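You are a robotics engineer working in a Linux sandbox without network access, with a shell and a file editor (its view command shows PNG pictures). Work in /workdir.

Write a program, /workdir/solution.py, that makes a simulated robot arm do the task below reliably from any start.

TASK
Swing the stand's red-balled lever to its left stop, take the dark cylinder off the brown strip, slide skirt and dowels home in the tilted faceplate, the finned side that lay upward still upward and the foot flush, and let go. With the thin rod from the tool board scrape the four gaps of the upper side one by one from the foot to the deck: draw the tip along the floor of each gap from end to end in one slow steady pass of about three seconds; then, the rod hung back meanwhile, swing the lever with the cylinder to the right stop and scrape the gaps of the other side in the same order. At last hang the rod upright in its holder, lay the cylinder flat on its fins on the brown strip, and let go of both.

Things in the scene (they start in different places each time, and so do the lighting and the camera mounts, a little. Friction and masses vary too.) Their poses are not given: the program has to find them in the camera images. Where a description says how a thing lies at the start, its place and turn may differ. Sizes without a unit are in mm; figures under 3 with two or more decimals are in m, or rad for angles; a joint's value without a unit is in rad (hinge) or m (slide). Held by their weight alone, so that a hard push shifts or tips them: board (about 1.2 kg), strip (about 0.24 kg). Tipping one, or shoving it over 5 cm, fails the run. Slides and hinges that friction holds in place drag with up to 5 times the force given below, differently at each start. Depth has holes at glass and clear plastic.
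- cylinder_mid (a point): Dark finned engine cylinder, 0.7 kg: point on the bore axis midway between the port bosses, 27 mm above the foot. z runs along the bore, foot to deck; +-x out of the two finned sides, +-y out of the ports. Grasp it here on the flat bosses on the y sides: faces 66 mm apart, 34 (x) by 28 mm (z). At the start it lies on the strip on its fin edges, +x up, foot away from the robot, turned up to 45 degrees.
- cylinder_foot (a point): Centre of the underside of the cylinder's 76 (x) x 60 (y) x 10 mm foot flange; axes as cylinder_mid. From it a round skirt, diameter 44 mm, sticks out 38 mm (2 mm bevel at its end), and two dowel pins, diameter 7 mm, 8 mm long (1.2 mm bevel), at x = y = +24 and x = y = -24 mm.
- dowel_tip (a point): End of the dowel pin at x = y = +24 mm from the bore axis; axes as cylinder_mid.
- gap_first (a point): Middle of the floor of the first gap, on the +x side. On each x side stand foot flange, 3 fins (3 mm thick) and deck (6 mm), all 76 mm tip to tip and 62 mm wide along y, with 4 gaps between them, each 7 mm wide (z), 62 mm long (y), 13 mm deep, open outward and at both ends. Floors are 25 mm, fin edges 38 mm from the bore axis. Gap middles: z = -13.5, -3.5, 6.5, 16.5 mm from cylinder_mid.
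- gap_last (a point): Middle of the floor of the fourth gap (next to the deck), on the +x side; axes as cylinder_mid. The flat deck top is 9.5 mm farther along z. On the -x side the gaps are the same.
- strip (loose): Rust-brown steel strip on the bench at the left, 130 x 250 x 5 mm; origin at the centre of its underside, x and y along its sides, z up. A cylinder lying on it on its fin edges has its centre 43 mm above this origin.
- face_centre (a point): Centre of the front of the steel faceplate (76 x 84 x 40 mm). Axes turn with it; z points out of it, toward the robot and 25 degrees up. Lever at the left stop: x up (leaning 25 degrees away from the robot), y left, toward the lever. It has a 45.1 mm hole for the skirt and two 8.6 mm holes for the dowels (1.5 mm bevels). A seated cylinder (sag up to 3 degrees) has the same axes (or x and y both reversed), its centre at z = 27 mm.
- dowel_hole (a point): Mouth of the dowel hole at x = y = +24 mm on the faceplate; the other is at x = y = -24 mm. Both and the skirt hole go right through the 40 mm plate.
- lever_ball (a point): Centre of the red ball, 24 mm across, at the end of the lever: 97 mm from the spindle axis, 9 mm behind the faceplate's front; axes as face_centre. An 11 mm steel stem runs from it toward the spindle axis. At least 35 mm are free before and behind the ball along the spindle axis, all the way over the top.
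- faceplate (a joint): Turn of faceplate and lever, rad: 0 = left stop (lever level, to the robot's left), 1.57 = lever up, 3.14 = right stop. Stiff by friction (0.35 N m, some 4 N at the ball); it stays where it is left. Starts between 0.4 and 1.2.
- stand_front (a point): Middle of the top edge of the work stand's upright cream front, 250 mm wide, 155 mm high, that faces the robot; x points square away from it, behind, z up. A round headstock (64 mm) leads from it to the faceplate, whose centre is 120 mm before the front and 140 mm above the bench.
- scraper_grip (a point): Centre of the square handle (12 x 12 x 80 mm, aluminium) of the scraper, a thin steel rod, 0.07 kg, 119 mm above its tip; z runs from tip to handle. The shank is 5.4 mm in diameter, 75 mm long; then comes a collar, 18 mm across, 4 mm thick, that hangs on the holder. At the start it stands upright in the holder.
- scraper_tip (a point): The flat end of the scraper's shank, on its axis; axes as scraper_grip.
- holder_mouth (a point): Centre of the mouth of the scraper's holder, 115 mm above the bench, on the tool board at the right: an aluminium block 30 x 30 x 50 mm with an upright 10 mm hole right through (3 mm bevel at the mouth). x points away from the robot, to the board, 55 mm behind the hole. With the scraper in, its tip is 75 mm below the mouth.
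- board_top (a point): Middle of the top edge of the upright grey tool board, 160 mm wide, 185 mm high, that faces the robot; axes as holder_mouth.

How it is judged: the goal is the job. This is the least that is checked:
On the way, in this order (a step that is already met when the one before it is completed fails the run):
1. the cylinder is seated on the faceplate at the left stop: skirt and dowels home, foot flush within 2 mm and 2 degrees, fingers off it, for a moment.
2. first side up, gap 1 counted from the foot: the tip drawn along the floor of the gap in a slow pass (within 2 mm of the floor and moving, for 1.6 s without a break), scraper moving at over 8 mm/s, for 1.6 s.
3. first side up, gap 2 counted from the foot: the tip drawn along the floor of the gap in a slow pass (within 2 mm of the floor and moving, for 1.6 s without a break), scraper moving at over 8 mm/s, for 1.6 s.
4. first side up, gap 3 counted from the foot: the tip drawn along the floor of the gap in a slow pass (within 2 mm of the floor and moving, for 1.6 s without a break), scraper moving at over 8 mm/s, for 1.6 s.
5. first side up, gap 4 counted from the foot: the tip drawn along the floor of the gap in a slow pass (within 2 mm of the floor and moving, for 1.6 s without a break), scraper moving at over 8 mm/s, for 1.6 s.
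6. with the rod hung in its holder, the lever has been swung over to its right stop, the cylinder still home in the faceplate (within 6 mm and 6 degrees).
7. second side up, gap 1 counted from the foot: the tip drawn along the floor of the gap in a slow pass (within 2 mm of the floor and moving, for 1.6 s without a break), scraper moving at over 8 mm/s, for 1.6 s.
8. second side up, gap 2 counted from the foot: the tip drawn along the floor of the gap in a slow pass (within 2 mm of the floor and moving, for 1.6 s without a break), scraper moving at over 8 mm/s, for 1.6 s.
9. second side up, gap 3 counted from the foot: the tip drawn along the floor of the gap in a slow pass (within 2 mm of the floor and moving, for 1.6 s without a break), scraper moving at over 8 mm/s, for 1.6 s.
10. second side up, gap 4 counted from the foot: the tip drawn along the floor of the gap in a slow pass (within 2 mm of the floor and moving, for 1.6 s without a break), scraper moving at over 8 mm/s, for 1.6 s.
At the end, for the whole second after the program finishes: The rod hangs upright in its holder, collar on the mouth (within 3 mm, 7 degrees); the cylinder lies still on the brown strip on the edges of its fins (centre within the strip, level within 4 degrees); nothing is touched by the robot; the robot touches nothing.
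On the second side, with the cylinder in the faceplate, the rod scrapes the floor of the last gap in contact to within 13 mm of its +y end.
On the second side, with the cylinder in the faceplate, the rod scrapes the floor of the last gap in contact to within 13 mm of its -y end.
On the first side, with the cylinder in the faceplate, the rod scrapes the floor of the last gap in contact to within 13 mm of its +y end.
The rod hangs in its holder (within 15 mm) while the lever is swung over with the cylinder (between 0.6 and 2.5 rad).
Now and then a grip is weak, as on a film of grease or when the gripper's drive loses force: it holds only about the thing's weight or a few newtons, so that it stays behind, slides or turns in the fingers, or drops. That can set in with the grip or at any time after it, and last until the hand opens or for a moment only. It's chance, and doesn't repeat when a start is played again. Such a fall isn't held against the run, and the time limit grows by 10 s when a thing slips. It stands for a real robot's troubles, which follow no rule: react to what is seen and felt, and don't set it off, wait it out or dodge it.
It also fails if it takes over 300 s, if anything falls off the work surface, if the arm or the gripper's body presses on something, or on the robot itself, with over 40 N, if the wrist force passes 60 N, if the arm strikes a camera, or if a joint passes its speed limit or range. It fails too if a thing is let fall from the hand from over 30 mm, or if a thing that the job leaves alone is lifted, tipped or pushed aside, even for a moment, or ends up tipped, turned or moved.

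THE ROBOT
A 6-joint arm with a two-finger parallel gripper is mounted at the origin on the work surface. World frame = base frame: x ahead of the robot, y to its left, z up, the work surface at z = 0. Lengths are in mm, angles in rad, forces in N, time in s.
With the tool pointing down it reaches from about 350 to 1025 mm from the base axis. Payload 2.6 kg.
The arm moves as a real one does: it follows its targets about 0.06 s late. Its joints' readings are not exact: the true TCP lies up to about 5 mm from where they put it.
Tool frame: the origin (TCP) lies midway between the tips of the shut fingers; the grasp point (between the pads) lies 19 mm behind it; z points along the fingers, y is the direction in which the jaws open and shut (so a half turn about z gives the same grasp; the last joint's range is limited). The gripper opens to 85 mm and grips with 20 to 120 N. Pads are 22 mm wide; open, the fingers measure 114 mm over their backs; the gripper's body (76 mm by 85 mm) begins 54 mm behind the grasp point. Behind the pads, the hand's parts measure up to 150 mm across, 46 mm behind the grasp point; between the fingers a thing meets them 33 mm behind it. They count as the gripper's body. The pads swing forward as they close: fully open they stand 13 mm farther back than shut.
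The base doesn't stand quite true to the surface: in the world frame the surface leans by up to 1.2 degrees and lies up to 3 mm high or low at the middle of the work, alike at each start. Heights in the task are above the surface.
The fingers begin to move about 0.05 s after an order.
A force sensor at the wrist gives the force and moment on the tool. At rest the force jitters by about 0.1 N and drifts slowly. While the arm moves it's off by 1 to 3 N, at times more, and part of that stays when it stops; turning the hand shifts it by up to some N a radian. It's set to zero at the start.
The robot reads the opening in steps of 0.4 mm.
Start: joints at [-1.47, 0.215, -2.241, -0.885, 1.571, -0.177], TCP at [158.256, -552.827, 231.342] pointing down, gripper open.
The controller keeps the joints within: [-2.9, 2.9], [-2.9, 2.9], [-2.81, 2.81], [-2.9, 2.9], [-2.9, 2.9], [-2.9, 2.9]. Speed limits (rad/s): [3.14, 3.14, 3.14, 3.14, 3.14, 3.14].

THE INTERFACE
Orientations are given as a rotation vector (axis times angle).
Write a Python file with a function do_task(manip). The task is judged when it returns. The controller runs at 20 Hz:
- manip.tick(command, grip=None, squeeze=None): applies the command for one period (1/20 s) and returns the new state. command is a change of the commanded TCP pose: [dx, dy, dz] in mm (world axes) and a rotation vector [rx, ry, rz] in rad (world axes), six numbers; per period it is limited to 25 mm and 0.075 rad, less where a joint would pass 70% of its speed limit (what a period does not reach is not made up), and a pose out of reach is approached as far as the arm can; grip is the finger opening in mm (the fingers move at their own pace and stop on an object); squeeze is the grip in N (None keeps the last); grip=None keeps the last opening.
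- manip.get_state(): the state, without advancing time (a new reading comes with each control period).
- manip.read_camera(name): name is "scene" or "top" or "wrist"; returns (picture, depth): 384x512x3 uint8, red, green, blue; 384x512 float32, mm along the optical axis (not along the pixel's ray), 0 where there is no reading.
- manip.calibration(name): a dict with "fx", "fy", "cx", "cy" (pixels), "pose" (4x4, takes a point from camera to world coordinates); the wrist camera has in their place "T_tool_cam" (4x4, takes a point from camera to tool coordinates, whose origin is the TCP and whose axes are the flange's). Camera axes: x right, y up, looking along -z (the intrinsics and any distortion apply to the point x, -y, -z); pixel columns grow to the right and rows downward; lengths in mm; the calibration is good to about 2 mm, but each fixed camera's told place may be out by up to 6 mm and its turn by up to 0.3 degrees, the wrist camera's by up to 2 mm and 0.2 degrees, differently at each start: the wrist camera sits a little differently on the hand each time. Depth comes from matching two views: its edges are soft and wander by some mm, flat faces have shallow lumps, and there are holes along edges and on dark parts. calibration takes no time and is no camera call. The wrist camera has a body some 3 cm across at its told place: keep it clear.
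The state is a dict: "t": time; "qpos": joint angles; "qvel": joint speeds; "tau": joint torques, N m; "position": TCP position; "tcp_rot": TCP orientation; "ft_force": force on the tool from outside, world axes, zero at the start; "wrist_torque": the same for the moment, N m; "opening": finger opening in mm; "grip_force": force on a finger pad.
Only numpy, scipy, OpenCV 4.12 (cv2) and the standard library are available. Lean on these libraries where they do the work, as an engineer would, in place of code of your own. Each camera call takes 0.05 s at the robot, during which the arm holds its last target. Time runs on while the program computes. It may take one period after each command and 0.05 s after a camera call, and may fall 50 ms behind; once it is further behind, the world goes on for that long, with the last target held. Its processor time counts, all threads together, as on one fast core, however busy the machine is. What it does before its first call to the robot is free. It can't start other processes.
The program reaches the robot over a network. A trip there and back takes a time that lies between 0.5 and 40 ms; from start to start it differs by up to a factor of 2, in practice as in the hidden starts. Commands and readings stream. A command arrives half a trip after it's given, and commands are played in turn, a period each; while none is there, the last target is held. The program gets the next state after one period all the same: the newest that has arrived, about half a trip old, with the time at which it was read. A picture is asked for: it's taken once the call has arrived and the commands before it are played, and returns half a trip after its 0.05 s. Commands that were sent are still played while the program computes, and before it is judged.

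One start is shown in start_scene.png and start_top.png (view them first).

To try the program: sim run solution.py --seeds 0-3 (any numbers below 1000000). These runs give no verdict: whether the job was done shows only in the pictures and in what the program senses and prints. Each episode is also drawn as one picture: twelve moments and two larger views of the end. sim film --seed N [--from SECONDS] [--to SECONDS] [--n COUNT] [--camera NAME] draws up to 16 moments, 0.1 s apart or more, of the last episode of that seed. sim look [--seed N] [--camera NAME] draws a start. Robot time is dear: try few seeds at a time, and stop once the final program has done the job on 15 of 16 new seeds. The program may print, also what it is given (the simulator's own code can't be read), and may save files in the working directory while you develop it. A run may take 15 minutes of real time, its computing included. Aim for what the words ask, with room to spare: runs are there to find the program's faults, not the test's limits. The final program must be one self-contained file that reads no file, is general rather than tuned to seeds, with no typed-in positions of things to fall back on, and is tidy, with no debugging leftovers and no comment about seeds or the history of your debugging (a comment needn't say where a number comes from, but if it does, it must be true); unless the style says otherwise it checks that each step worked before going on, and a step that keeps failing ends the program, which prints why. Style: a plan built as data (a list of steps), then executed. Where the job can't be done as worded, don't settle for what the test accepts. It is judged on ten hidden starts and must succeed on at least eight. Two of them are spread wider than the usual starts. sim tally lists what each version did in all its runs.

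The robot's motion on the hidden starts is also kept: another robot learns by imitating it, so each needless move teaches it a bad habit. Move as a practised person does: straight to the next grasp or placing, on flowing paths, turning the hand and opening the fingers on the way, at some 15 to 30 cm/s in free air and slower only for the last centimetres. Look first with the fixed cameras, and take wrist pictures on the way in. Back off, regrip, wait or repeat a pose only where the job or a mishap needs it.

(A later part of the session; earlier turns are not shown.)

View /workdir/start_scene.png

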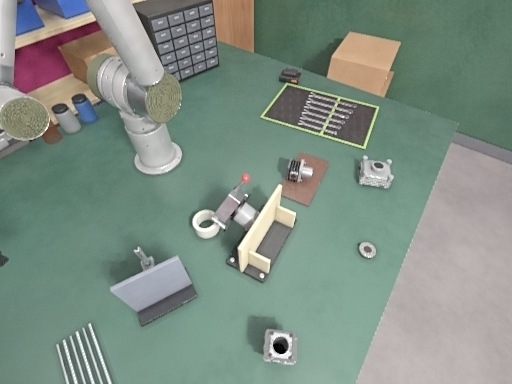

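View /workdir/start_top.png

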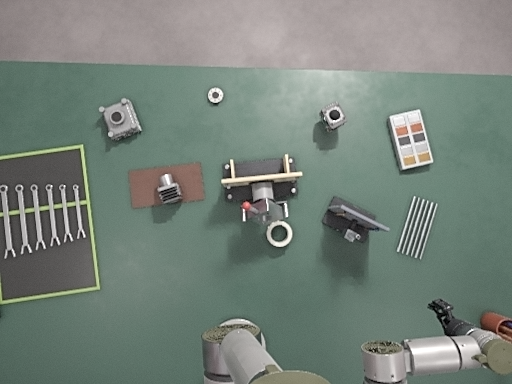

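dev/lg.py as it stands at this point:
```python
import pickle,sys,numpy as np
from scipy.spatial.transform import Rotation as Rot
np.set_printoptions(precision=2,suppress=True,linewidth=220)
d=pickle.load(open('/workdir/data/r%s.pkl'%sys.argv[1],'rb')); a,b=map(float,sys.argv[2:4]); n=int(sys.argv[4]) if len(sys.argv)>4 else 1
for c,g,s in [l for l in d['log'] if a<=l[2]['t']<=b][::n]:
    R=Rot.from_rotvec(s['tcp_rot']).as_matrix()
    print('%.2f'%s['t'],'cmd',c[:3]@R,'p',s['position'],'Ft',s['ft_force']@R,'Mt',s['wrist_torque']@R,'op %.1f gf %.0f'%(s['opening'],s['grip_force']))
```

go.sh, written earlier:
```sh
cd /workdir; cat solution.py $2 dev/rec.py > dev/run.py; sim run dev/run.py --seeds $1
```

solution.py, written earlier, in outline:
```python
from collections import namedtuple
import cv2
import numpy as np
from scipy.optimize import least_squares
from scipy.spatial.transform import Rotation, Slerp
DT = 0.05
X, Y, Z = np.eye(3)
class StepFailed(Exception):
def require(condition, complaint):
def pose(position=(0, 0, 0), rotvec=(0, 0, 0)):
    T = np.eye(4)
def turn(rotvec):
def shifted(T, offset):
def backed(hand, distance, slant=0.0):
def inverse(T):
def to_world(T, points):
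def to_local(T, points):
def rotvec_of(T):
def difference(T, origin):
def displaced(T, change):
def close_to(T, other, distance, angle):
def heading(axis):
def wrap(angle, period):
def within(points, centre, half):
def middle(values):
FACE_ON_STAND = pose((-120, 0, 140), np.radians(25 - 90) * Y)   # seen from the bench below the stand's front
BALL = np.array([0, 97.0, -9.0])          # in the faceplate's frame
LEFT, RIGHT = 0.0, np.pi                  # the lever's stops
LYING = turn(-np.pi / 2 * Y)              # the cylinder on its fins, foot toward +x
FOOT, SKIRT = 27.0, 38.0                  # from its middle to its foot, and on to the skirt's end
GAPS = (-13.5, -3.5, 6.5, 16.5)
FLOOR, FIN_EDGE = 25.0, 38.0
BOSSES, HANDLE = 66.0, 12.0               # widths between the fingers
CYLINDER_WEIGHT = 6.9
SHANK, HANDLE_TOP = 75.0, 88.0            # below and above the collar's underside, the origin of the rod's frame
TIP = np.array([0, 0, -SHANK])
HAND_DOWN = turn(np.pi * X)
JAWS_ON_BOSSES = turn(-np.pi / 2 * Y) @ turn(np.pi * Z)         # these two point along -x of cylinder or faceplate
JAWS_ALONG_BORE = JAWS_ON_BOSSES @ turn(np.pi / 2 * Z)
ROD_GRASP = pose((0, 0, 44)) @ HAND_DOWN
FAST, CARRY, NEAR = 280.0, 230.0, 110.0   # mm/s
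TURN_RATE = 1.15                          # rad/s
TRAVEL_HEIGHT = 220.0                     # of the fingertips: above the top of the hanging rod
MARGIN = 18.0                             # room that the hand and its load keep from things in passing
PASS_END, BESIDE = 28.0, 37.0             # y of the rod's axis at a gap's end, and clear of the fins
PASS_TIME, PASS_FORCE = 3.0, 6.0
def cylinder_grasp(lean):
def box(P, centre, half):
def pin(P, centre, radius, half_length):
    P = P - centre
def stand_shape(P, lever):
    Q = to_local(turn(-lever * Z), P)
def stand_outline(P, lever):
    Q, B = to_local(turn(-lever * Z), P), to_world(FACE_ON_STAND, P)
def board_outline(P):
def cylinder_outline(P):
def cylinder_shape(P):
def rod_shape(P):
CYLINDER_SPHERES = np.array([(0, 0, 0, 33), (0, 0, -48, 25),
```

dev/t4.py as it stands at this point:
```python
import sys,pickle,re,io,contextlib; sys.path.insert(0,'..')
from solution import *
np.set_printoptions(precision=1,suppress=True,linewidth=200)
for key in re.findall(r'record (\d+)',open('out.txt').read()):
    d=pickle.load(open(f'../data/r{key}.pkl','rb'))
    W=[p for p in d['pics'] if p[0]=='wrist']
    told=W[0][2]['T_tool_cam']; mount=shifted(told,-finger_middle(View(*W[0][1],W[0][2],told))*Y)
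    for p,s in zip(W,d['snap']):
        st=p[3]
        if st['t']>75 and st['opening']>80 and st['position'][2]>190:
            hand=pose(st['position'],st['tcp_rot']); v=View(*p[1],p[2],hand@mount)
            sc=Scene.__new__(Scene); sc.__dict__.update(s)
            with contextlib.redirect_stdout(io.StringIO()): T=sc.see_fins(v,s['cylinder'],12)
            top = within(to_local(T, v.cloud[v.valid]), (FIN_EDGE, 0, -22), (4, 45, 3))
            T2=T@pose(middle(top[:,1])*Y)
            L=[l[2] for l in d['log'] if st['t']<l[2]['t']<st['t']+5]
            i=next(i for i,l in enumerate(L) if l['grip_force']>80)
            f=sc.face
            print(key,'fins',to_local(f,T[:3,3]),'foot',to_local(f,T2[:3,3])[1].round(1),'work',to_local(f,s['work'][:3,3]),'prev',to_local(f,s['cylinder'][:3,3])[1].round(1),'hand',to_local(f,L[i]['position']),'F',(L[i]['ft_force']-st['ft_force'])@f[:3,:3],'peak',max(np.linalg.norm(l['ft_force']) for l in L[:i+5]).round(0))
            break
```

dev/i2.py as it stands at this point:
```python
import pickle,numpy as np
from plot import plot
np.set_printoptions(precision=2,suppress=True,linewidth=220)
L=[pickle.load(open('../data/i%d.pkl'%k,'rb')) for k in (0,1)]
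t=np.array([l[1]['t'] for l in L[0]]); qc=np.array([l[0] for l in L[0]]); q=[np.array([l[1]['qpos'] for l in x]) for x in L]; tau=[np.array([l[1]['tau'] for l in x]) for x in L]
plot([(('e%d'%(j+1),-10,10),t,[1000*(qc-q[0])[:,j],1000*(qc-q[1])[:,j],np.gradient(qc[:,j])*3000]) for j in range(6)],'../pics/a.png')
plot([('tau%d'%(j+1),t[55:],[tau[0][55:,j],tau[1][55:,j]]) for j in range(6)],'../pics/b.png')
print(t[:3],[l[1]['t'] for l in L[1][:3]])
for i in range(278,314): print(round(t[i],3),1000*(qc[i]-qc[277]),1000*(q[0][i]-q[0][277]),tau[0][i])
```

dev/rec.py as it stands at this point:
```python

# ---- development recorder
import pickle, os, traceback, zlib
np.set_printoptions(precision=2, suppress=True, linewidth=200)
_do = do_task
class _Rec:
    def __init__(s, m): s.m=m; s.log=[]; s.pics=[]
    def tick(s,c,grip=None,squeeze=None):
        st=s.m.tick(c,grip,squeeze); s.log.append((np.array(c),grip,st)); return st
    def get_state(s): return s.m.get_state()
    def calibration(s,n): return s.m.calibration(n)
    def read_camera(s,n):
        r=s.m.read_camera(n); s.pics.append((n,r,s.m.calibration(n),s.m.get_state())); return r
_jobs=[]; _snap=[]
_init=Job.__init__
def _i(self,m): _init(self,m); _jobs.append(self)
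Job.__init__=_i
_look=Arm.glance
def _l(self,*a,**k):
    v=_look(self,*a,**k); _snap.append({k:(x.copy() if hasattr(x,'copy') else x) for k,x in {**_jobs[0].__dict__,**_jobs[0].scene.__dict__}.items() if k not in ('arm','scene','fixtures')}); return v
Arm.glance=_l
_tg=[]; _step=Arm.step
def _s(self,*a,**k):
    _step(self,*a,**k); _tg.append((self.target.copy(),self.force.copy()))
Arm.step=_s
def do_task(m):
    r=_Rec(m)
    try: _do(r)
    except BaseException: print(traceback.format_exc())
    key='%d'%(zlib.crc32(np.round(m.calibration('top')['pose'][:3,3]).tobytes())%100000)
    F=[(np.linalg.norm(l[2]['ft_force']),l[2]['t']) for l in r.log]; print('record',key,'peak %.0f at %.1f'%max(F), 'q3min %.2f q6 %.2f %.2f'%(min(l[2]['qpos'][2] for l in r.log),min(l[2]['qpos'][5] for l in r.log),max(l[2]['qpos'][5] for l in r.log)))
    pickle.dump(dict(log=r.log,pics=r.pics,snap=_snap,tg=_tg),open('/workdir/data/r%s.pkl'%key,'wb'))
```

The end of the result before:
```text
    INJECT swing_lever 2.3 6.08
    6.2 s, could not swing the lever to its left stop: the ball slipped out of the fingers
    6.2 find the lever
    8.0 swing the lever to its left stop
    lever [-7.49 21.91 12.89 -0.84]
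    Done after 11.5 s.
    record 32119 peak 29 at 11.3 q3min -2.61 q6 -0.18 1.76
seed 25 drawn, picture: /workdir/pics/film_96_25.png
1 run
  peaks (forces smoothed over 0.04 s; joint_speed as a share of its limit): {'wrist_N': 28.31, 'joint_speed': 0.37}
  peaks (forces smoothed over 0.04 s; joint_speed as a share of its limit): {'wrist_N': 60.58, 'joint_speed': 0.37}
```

```bash
cd /workdir/dev && cat out.txt | tail -22; head -1 out.txt; cd ..; sim film --seed 26 --from 16 --to 24 --n 16 --camera wrist
```

```text
        part.action(job, *part.arguments)
        ~~~~~~~~~~~^^^^^^^^^^^^^^^^^^^^^^
      File "/workdir/dev/run.py", line 871, in find_lever
        arm.move((backed(arm.target, 50), CARRY), (scene.face @ pose((140, y, 35)) @ JAWS_ALONG_BORE, CARRY), limit=45)
        ~~~~~~~~^^^^^^^^^^^^^^^^^^^^^^^^^^^^^^^^^^^^^^^^^^^^^^^^^^^^^^^^^^^^^^^^^^^^^^^^^^^^^^^^^^^^^^^^^^^^^^^^^^^^^^^
      File "/workdir/dev/run.py", line 495, in move
        self.step(shifted(self.target, -2 * stride[:3]))
        ~~~~~~~~~^^^^^^^^^^^^^^^^^^^^^^^^^^^^^^^^^^^^^^^
      File "/workdir/dev/run.py", line 1331, in _s
        _step(self,*a,**k); _tg.append((self.target.copy(),self.force.copy()))
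        ~~~~~^^^^^^^^^^^^^
      File "/workdir/dev/run.py", line 465, in step
        self.state = self.manip.tick(command, grip, squeeze)
                     ~~~~~~~~~~~~~~~^^^^^^^^^^^^^^^^^^^^^^^^
      File "/workdir/dev/run.py", line 1306, in tick
        return s.m.tick(c,grip,squeeze)
               ~~~~~~~~^^^^^^^^^^^^^^^^
      File "/workdir/dev/run.py", line 1316, in tick
        st=s.m.tick(c,grip,squeeze); s.log.append((np.array(c),grip,st)); return st
    Over: ended
seed 26 drawn, picture: /workdir/pics/film_97_26.png
1 run
seed 26: stopped at 18.78 s: the force at the wrist passed 60 N (18.78 s, 0.56 s of it while the program computed)
picture: /workdir/pics/part_3_26.png
```

```bash
cd /workdir/dev && grep -v "^      \|^        " out.txt | cut -c1-140; ls -t ../data | head -2; k=$(ls -t ../data | head -1 | tr -dc 0-9); python3 lg.py $k 16.8 19 | cut -c1-150
```

View /workdir/pics/part_3_26.png

```text
seed 26: stopped at 18.78 s: the force at the wrist passed 60 N (18.78 s, 0.56 s of it while the program computed)
  peaks (forces smoothed over 0.04 s; joint_speed as a share of its limit): {'wrist_N': 60.58, 'joint_speed': 0.37}
  printed:
    0.0 survey the bench
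    0.0 approach the stand
    stand [-2.03  3.45  1.03] [60.53] 24138
    3.3 swing the lever to its left stop
    lever [-6.86 18.97 13.77 -0.15]
    7.7 grasp the cylinder
    way 1 16.1 [34.51 41.92]
    cyl [-0.57 -3.39  6.45] [-2.63  0.   -0.  ] 6996
    hold 0.0 0 87.5
    12.6 carry the cylinder to the faceplate
    way 48 3.0 [87.86  4.  ]
    cyl [ 0.09  0.21 -0.19] [-0.24  0.47  0.06] 19222
    stand [ 0.19 -3.09  0.16] [0.38] 30909
    sides 0.75
    15.8 seat the cylinder
    seated [-0.61  0.78  0.  ] [4.69 0.62 9.09]
    fins 1.6 0.69 [-0.03  1.2   0.02] [-0.1  -0.07 -0.05]
    home? 0.72
    17.8 swing the lever to its right stop
    way 1 15.1 [46.73 33.25]
    18.2 s, could not swing the lever to its right stop: the hand ran into something
    18.2 find the lever
    18.4 s, could not find the lever: the hand ran into something
    18.4 find the lever
    Traceback (most recent call last):
    Over: ended
seed 26 drawn, picture: /workdir/pics/film_97_26.png
1 run
r32119.pkl
r32866.pkl
```

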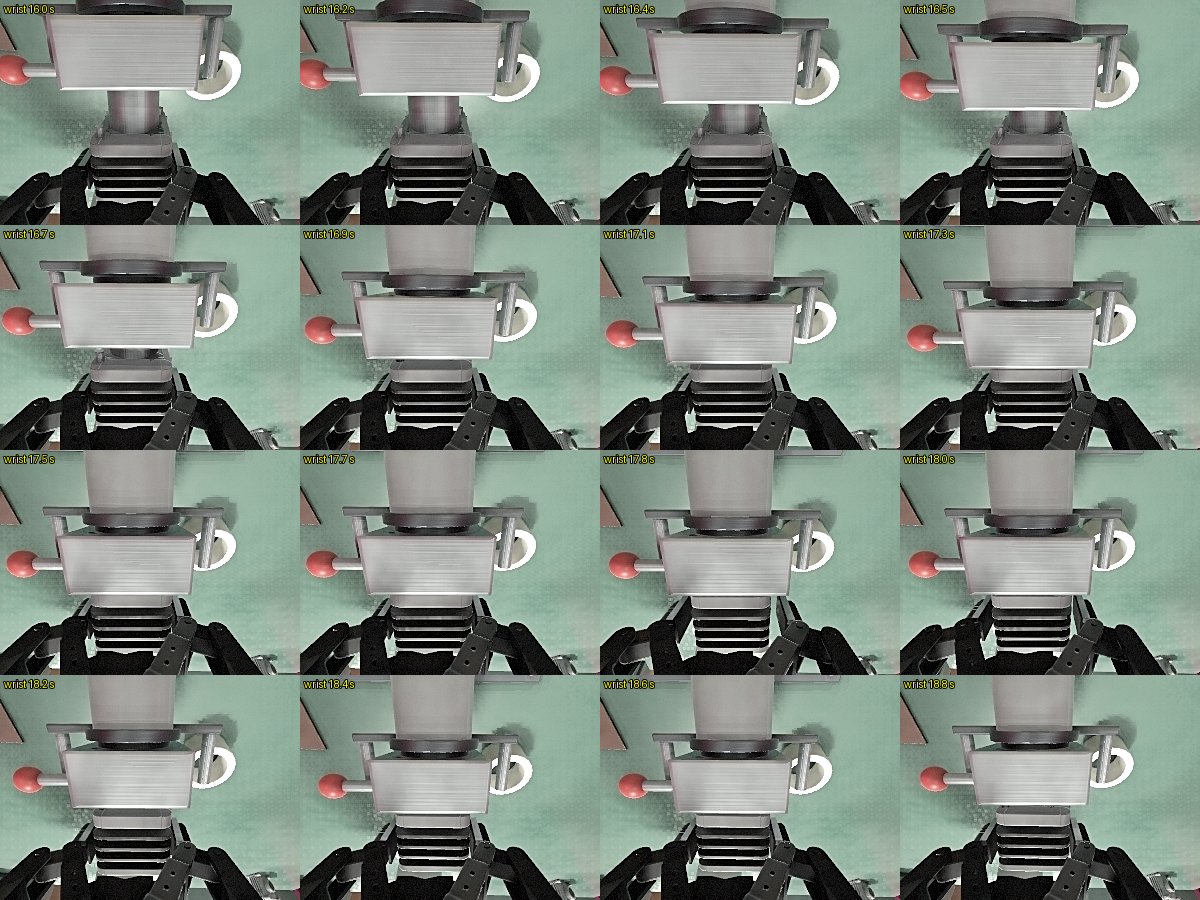

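```bash
cd /workdir/dev && cat > x4.py <<'E'
PLAN[:]=[s for s in PLAN if 'rod' not in s.name and 'scrape' not in s.name]
PLAN.insert(6,Step('away',Job.look_at_holder))
E
echo 0 > count; echo '[["swing_lever",2,4.9,8,10,1]]' > faults.json; bash go.sh 26 "dev/x4.py dev/fault.py" > out.txt 2>&1; grep -A12 INJECT out.txt;  grep peaks out.txt
```

```text
    INJECT swing_lever 4.9 25.37
    25.5 s, could not swing the lever to its right stop: the ball slipped out of the fingers
    25.5 find the lever
    27.2 swing the lever to its right stop
    way 1 38.9 [59.15 62.85]
    lever [ -9.6   20.5   13.25 180.68]
    Done after 32.7 s.
    record 44330 peak 39 at 7.4 q3min -2.70 q6 -0.36 1.55
seed 26 drawn, picture: /workdir/pics/film_98_26.png
1 run
  peaks (forces smoothed over 0.04 s; joint_speed as a share of its limit): {'wrist_N': 37.98, 'joint_speed': 0.33}
```

```bash
cd /workdir/dev && python3 lg.py 44330 4.9 7.8 2 | cut -c1-140
```

```text
4.92 cmd [-0.02 -0.01 -0.02] p [468.75  -6.4  205.39] Ft [-0.29  0.03  0.43] Mt [ 0.35 -0.2  -0.01] op 37.1 gf 0
5.02 cmd [-0.01 -0.01 -0.01] p [468.68  -6.42 205.31] Ft [-0.39  0.03  0.23] Mt [ 0.35 -0.21 -0.01] op 30.0 gf 0
5.12 cmd [-0.01 -0.   -0.01] p [468.75  -6.43 205.39] Ft [-0.4   0.17 -0.01] Mt [ 0.35 -0.2  -0.01] op 28.6 gf 0
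5.22 cmd [-0.   -0.   -0.01] p [468.66  -6.44 205.32] Ft [-0.43 -0.09 -0.14] Mt [ 0.35 -0.21  0.  ] op 26.5 gf 0
5.32 cmd [-0. -0. -0.] p [468.34  -6.4  205.07] Ft [-0.1   0.01  0.43] Mt [ 0.37 -0.2   0.01] op 24.7 gf 0
5.42 cmd [ 0.43 -1.08 -1.62] p [468.65  -6.34 205.11] Ft [-0.77 -4.85 -0.01] Mt [ 1.32 -0.25  0.  ] op 22.9 gf 13
5.52 cmd [-0.12 -0.46 -0.53] p [468.68  -6.32 205.16] Ft [-0.79 -4.84  0.7 ] Mt [ 1.31 -0.28 -0.01] op 22.6 gf 20
5.62 cmd [-0. -0.  0.] p [468.83  -6.32 205.12] Ft [-1.77  5.08  0.84] Mt [-0.67 -0.5  -0.01] op 22.6 gf 20
5.72 cmd [-0.28  2.66  1.42] p [468.9   -6.29 205.19] Ft [-2.01  9.45 -0.56] Mt [-1.5  -0.56  0.  ] op 21.5 gf 46
5.82 cmd [-1.52  0.32  0.41] p [468.75  -6.26 205.31] Ft [-0.38 -5.01  6.51] Mt [ 1.33 -0.32 -0.01] op 21.5 gf 45
5.92 cmd [-2.72 -0.36  1.32] p [468.71  -6.21 205.37] Ft [ 11.41 -10.86  10.88] Mt [ 2.45  2.05 -0.05] op 21.5 gf 45
6.02 cmd [-4.11  0.2   1.83] p [467.89  -2.94 203.26] Ft [ 9.13 13.87 -7.21] Mt [-2.46  1.69 -0.06] op 21.5 gf 47
6.12 cmd [-5.33  0.66  2.75] p [465.86   2.96 199.47] Ft [  9.72  18.06 -11.04] Mt [-3.43  1.8  -0.09] op 21.5 gf 47
6.22 cmd [-6.03  0.54  4.45] p [462.75  10.54 193.85] Ft [12.16  9.46 -8.54] Mt [-1.56  2.36 -0.08] op 21.5 gf 47
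6.32 cmd [-5.19  0.34  5.4 ] p [458.17  19.79 185.06] Ft [10.61  5.8  -9.74] Mt [-0.81  2.2  -0.04] op 21.5 gf 47
6.42 cmd [-4.09  0.3   5.7 ] p [452.43  28.67 173.57] Ft [  7.25   6.4  -13.15] Mt [-1.    1.47 -0.01] op 21.5 gf 47
6.52 cmd [-2.67  0.3   5.04] p [446.38  35.26 161.23] Ft [  2.98   4.32 -14.7 ] Mt [-0.54  0.83  0.01] op 21.5 gf 48
6.62 cmd [-1.66  0.15  4.04] p [441.29  39.   150.58] Ft [  1.15   2.37 -13.86] Mt [-0.13  0.38  0.01] op 21.5 gf 48
6.72 cmd [-0.96  0.09  2.85] p [437.27  40.87 142.04] Ft [ -0.54   1.8  -13.8 ] Mt [0.1  0.06 0.  ] op 21.5 gf 48
6.82 cmd [-0.48  0.03  1.48] p [434.39  41.62 135.85] Ft [ -1.44   0.53 -14.08] Mt [ 0.16 -0.13 -0.01] op 21.5 gf 48
6.92 cmd [-0.28  0.02  0.7 ] p [432.78  41.85 132.32] Ft [ -1.55   0.35 -13.26] Mt [ 0.34 -0.17 -0.01] op 21.5 gf 48
7.02 cmd [-0.24  0.01  0.71] p [432.25  41.89 131.11] Ft [ -0.48   2.51 -13.46] Mt [-0.14 -0.04 -0.03] op 21.5 gf 48
7.12 cmd [-0.06  0.03  0.75] p [431.69  41.91 129.86] Ft [ -0.39   2.13 -13.78] Mt [-0.1  -0.02 -0.02] op 21.5 gf 48
7.22 cmd [0.27 0.03 0.82] p [431.07  41.91 128.52] Ft [ -0.53   2.24 -13.1 ] Mt [-0.07 -0.02 -0.03] op 21.5 gf 48
7.32 cmd [0.44 0.02 0.85] p [430.49  41.89 127.2 ] Ft [ -0.59   2.59 -15.3 ] Mt [-0.11  0.01 -0.02] op 21.5 gf 49
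7.42 cmd [ 0. -0.  0.] p [430.65  41.85 126.94] Ft [  0.61  21.23 -32.47] Mt [-3.95  0.2   0.01] op 21.5 gf 50
7.52 cmd [ 0.29 -0.09 -0.09] p [427.85  41.5  124.22] Ft [ 1.58 -0.13 -0.26] Mt [ 0.37 -0.09 -0.01] op 28.6 gf 0
7.71 cmd [ 0.33 -0.51 -3.15] p [425.31  41.54 122.28] Ft [-0.79  0.32  0.34] Mt [ 0.33 -0.23 -0.  ] op 44.1 gf 0
```

```bash
cd /workdir && sed '/# DEBUG/d' dev/debug_solution.py > solution.py && sim run solution.py --seeds 200-207 > dev/f2.txt 2>&1; sed 's/(forces.*limit)//' dev/f2.txt | grep -vE "printed|drawn"
```

```text
seed 200: ran (111.86 s, 1.76 s of it while the program computed)
  peaks : {'wrist_N': 30.03, 'joint_speed': 0.44}
    28.4 s, could not scrape gap 1: the grip gave way
    29.8 s, could not regrip the rod: the fingers have no firm hold
    Done after 110.5 s.
seed 201: ran (102.82 s, 1.48 s of it while the program computed)
  peaks : {'wrist_N': 33.7, 'joint_speed': 0.46}
    26.2 s, could not scrape gap 1: the grip gave way
    Done after 101.4 s.
seed 202: ran (95.01 s, 1.48 s of it while the program computed)
  peaks : {'wrist_N': 23.42, 'joint_speed': 0.36}
    Done after 93.6 s.
seed 203: ran (96.46 s, 1.53 s of it while the program computed)
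  peaks : {'wrist_N': 32.37, 'joint_speed': 0.37}
    Done after 95.1 s.
seed 204: ran (94.76 s, 1.32 s of it while the program computed)
  peaks : {'wrist_N': 22.25, 'joint_speed': 0.48}
    Done after 93.4 s.
seed 205: ran (100.87 s, 1.38 s of it while the program computed)
  peaks : {'wrist_N': 22.57, 'joint_speed': 0.47}
    Done after 99.5 s.
seed 206: ran (96.63 s, 1.21 s of it while the program computed)
  peaks : {'wrist_N': 26.61, 'joint_speed': 0.36}
    Done after 95.2 s.
seed 207: ran (97.71 s, 1.59 s of it while the program computed)
  peaks : {'wrist_N': 34.85, 'joint_speed': 0.36}
    Done after 96.3 s.
8 run
```

```bash
cd /workdir && sim film --seed 200 --from 27.5 --to 42 --n 16 --camera wrist; sim run solution.py --seeds 208-215 > dev/f3.txt 2>&1; sed 's/(forces.*limit)//' dev/f3.txt | grep -vE "printed|drawn"; sim tally | tail -5; ls pics/part_*200*
```

```text
picture: /workdir/pics/part_4_200.png
seed 208: ran (110.54 s, 1.77 s of it while the program computed)
  peaks : {'wrist_N': 27.76, 'joint_speed': 0.41}
    22.8 s, could not take the rod: the fingers have no firm hold
    66.4 s, could not take the rod: the fingers have no firm hold
    67.8 s, could not get the rod back into its holder: the rod is not down in its holder
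    Done after 109.2 s.
seed 209: ran (102.09 s, 1.46 s of it while the program computed)
  peaks : {'wrist_N': 26.82, 'joint_speed': 0.49}
    22.2 s, could not take the rod: the fingers have no firm hold
    Done after 100.7 s.
seed 210: ran (99.22 s, 1.19 s of it while the program computed)
  peaks : {'wrist_N': 20.46, 'joint_speed': 0.4}
    Done after 97.8 s.
seed 211: ran (34.3 s, 1.12 s of it while the program computed)
  peaks : {'wrist_N': 26.9, 'joint_speed': 0.37}
    11.9 s, could not grasp the cylinder: the fingers have no firm hold
    26.0 s, could not bring the rod to the gaps: the grip gave way
    32.6 s, could not scrape gap 1: the tip has lost the floor
    32.7 s, could not regrip the rod: the rod is not to be seen in the hand
    32.7 s, could not get the rod back into its holder: the rod is not to be seen in the hand
    32.8 s, could not get the rod back into its holder: the rod is not to be seen in the hand
    32.9 s, could not get the rod back into its holder: the rod is not to be seen in the hand
    33.0 s, could not get the rod back into its holder: the rod is not to be seen in the hand
    Giving up: could not scrape gap 1 in 6 tries.
seed 212: ran (96.28 s, 1.68 s of it while the program computed)
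  peaks : {'wrist_N': 27.24, 'joint_speed': 0.36}
    21.4 s, could not bring the rod to the gaps: the grip gave way
    Done after 94.9 s.
seed 213: ran (97.33 s, 1.42 s of it while the program computed)
  peaks : {'wrist_N': 22.57, 'joint_speed': 0.37}
    Done after 96.0 s.
seed 214: ran (99.89 s, 1.85 s of it while the program computed)
  peaks : {'wrist_N': 42.43, 'joint_speed': 0.35}
    46.8 s, could not hang the rod up: the hand ran into something
    47.4 s, could not get the rod back into its holder: the hand ran into something
    47.8 s, could not get the rod back into its holder: the hand ran into something
    Done after 98.5 s.
seed 215: ran (108.42 s, 1.58 s of it while the program computed)
  peaks : {'wrist_N': 23.86, 'joint_speed': 0.36}
    25.8 s, could not scrape gap 1: the grip gave way
    25.9 s, could not regrip the rod: the grip is still weak
    Done after 107.0 s.
8 run
version 21, dev/run.py: 1 runs, on seeds 107; peak wrist force 34 N, highest fall 0 mm, largest shift of a thing to be left alone 0 mm
version 22, dev/run.py: 1 runs, on seeds 25; peak wrist force 28 N, highest fall 0 mm, largest shift of a thing to be left alone 0 mm
version 23, dev/run.py: 1 runs, on seeds 26; peak wrist force 61 N, highest fall 0 mm, largest shift of a thing to be left alone 0 mm
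version 24, dev/run.py: 1 runs, on seeds 26; peak wrist force 38 N, highest fall 0 mm, largest shift of a thing to be left alone 0 mm
version 25, solution.py as it stands: 16 runs, on seeds 200-215; peak wrist force 42 N, highest fall 22 mm, largest shift of a thing to be left alone 0 mm
pics/part_4_200.png
```

```bash
cd /workdir && sim film --seed 211 --from 25 --to 33 --n 16 --camera wrist; sim film --seed 214 --from 44.5 --to 50 --n 16 --camera wrist; sim film --seed 208 --from 64.5 --to 70 --n 12 --camera wrist; ls pics/film*_211.png
```

```text
picture: /workdir/pics/part_5_211.png
picture: /workdir/pics/part_6_214.png
picture: /workdir/pics/part_7_208.png
pics/film_114_211.png
```

View /workdir/pics/part_5_211.png

View /workdir/pics/film_114_211.png

View /workdir/pics/part_6_214.png

View /workdir/pics/part_7_208.png

View /workdir/pics/part_4_200.png

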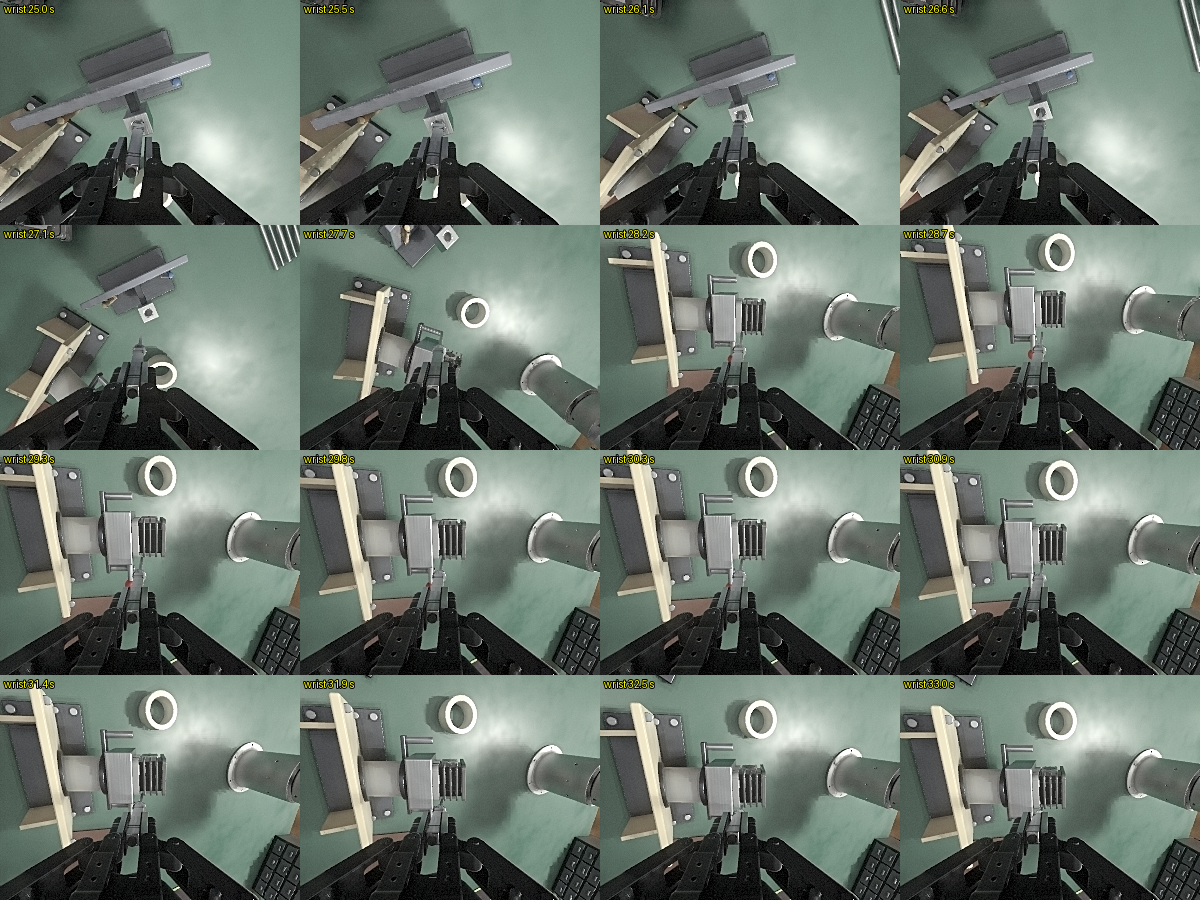

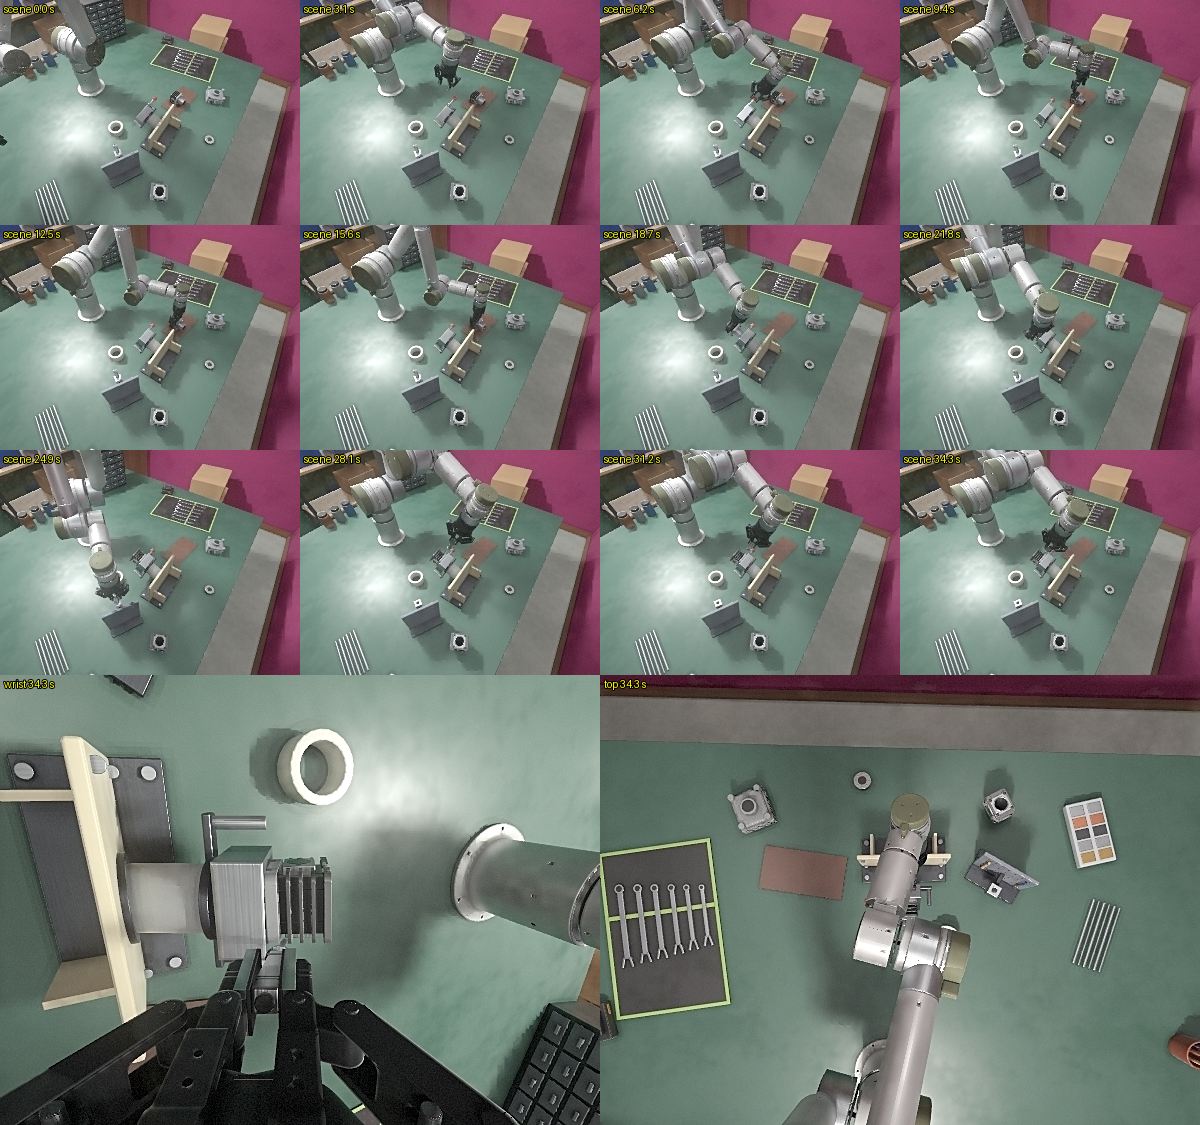

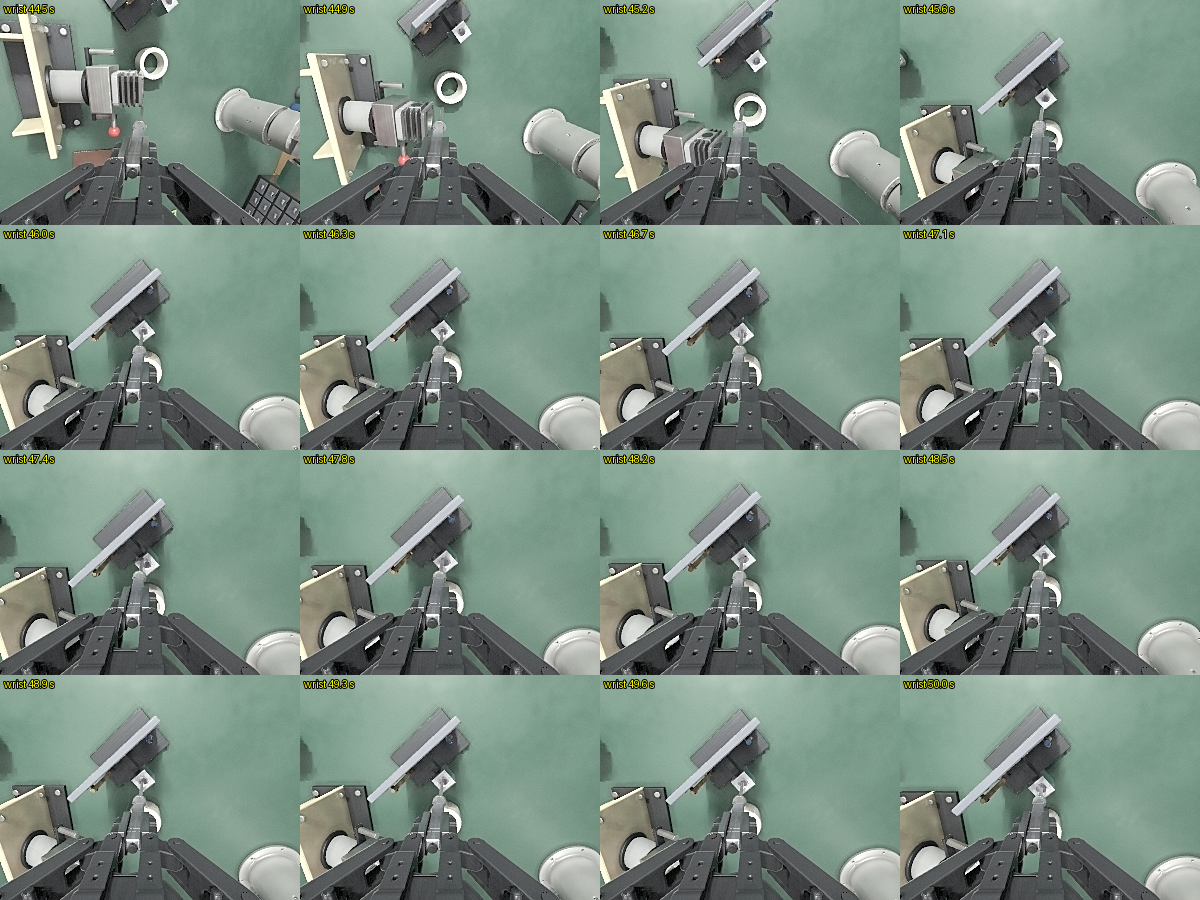

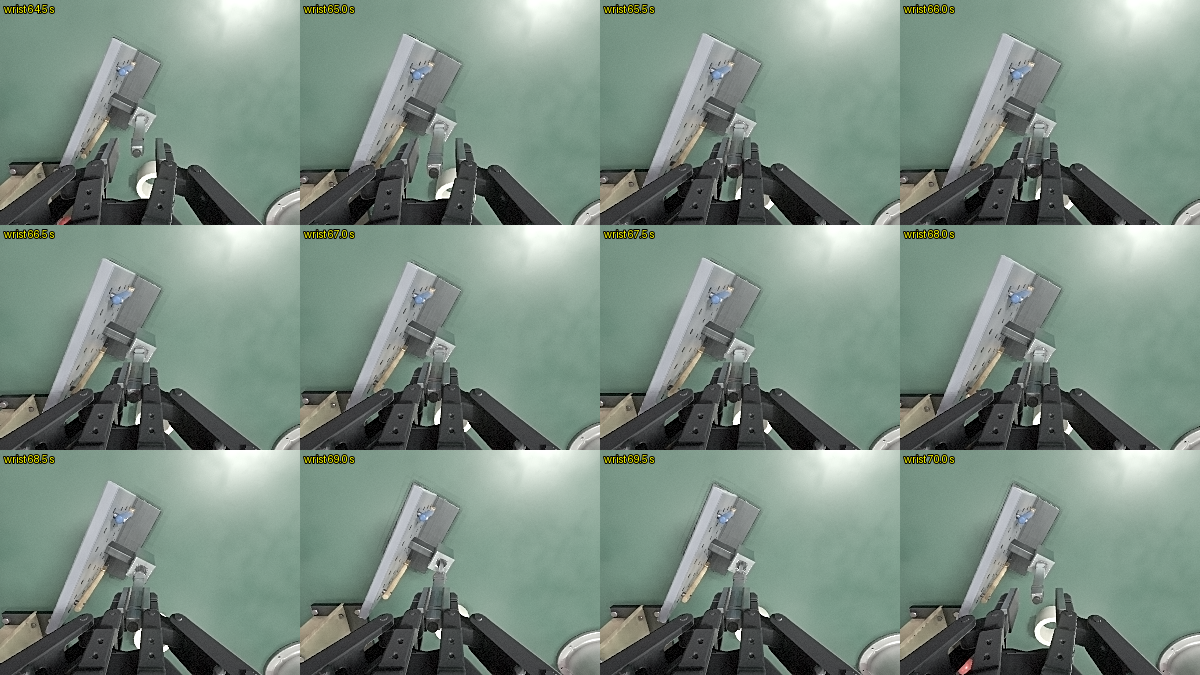

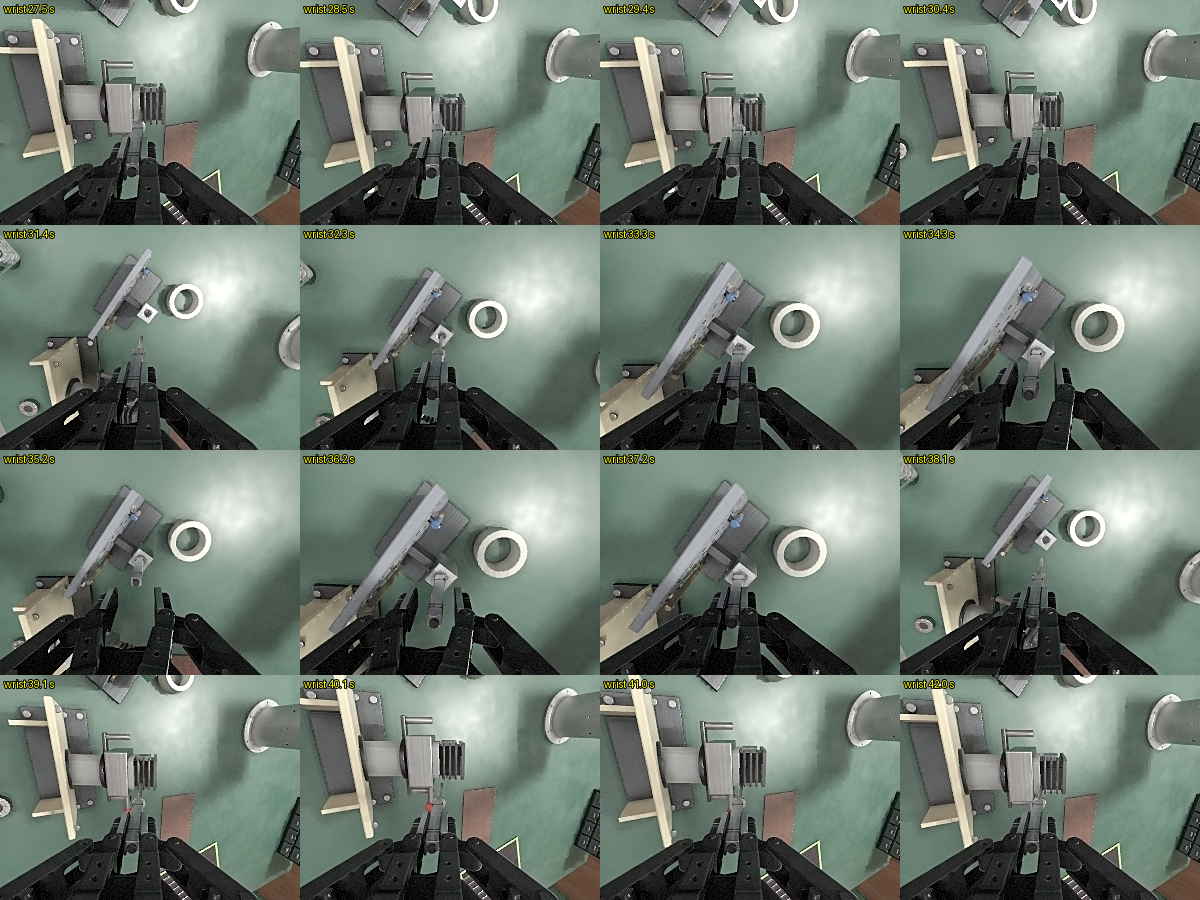

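```bash
cd /workdir && cat dev/debug_solution.py dev/rec.py > dev/run.py; sed -i 's/^def do_task(m):$/PLAN[:]=PLAN[:13]\ndef do_task(m):/' dev/run.py; sim run dev/run.py --seeds 214 | tail -42 | cut -c1-150
cd dev; cat > t13.py <<'E'
import sys,pickle,glob; sys.path.insert(0,'..')
from solution import *
ims=[];ims2=[]
for key in '32866 65334 98137 70588'.split():
    d=pickle.load(open(f'../data/r{key}.pkl','rb'))
    W=[p for p in d['pics'] if p[0]=='wrist']
    told=W[0][2]['T_tool_cam']; mount=shifted(told,-finger_middle(View(*W[0][1],W[0][2],told))*Y)
    R=[p for p in W if p[3]['opening']<14]
    for p in (R[0],R[-1]):
        v=View(*p[1],p[2],mount); P=within(v.cloud[v.valid],(0,0,10),(50,4,110))
        im=np.full((660,240,3),255,np.uint8)
        for g in range(-100,121,20): im[int(3*(g+100))%660,::3]=120; cv2.putText(im,str(g),(0,int(3*(g+100))),0,.4,0)
        im[::3,120]=120
        for x,y,z in P: cv2.circle(im,(int(120+3*x),int(3*(z+100))),0,(0,0,200))
        ims.append(im)
        dep=cv2.applyColorMap(np.clip((v.depth-90)*1.5,0,255).astype(np.uint8),cv2.COLORMAP_TURBO)*v.valid[...,None]
        ims2.append(cv2.resize(np.hstack([v.picture[170:350,195:255,::-1],dep[170:350,195:255]]).astype(np.uint8),None,fx=2,fy=2,interpolation=0))
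cv2.imwrite('../pics/a.png',np.vstack([np.hstack(ims),np.hstack(ims2)]))
E
python3 t13.py
```

View /workdir/pics/a.png

```text
    17.4 take the rod
    way 1 11.6 [44.55 46.17]
    holder [-1.43 -2.3 ] 1.7 [28.52 28.24]
    rod [-1.46  0.44 -0.  ] 21.7 387
    22.1 bring the rod to the gaps
    way 43 2.9 [35.35 15.59]
    held rod [-0.06 -0.    0.1 ] 0.8 360 360
    shank 0.3
    fins 2.8 0.86 [-2.19  1.64  2.46] [-0.29 -0.79  0.07]
    gaps 0.0 0.86 0
    24.7 scrape gap 1
    26.8 s, could not scrape gap 1: the grip gave way
    26.8 regrip the rod
    held rod [-0.62  0.    0.22] 0.5 326 329
    held rod [-0.38 -0.    0.8 ] 0.2 328 328
    27.7 bring the rod to the gaps
    held rod [ 0.33  0.   -0.05] -0.7 322 324
    shank -0.2
    fins 3.8 0.87 [-2.77  1.57  3.05] [-0.15 -1.69  0.48]
    gaps 0.0 0.87 0
    28.9 scrape gap 1
    gap 0 [24.82 27.69 -0.67] [ 24.4  -29.67  -0.66] F [6.02 0.95 0.66] 2.6 8.6
    held rod [-0.31  0.    0.28] 0.8 318 318
    34.0 scrape gap 2
    gap 1 [ 24.46 -28.11  -0.65] [24.41 29.91  0.42] F [ 6.73 -1.16  0.39] 4.8 8.8
    held rod [-0.35  0.    0.06] 0.8 328 329
    38.7 scrape gap 3
    gap 2 [24.91 27.58 -0.77] [ 24.48 -29.3   -0.91] F [6.08 0.99 0.58] 1.8 8.2
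    held rod [-0.47  0.    0.4 ] 0.9 316 316
    43.4 scrape gap 4
    gap 3 [ 24.6  -28.05  -0.61] [24.5  27.42 -0.47] F [ 6.75 -1.2  -0.31] 3.4 9.3
    held rod [0.01 0.   0.4 ] -0.1 333 335
    48.1 hang the rod up
    way 21 1.8 [21.08 35.  ]
    held rod [-0.43  0.    0.82] 1.1 314 644
    holder [-0.38  0.17] -0.7 [28.06 28.12]
    held rod [ 0.02  0.   -0.12] -0.4 451 552
    hung [ 1.58 -1.3   0.78 -0.62 -0.31  0.01] [-3.46  3.43 17.26]
    Done after 52.6 s.
    record 30940 peak 28 at 7.0 q3min -2.53 q6 -0.44 1.41
seed 214 drawn, picture: /workdir/pics/film_115_214.png
1 run
```

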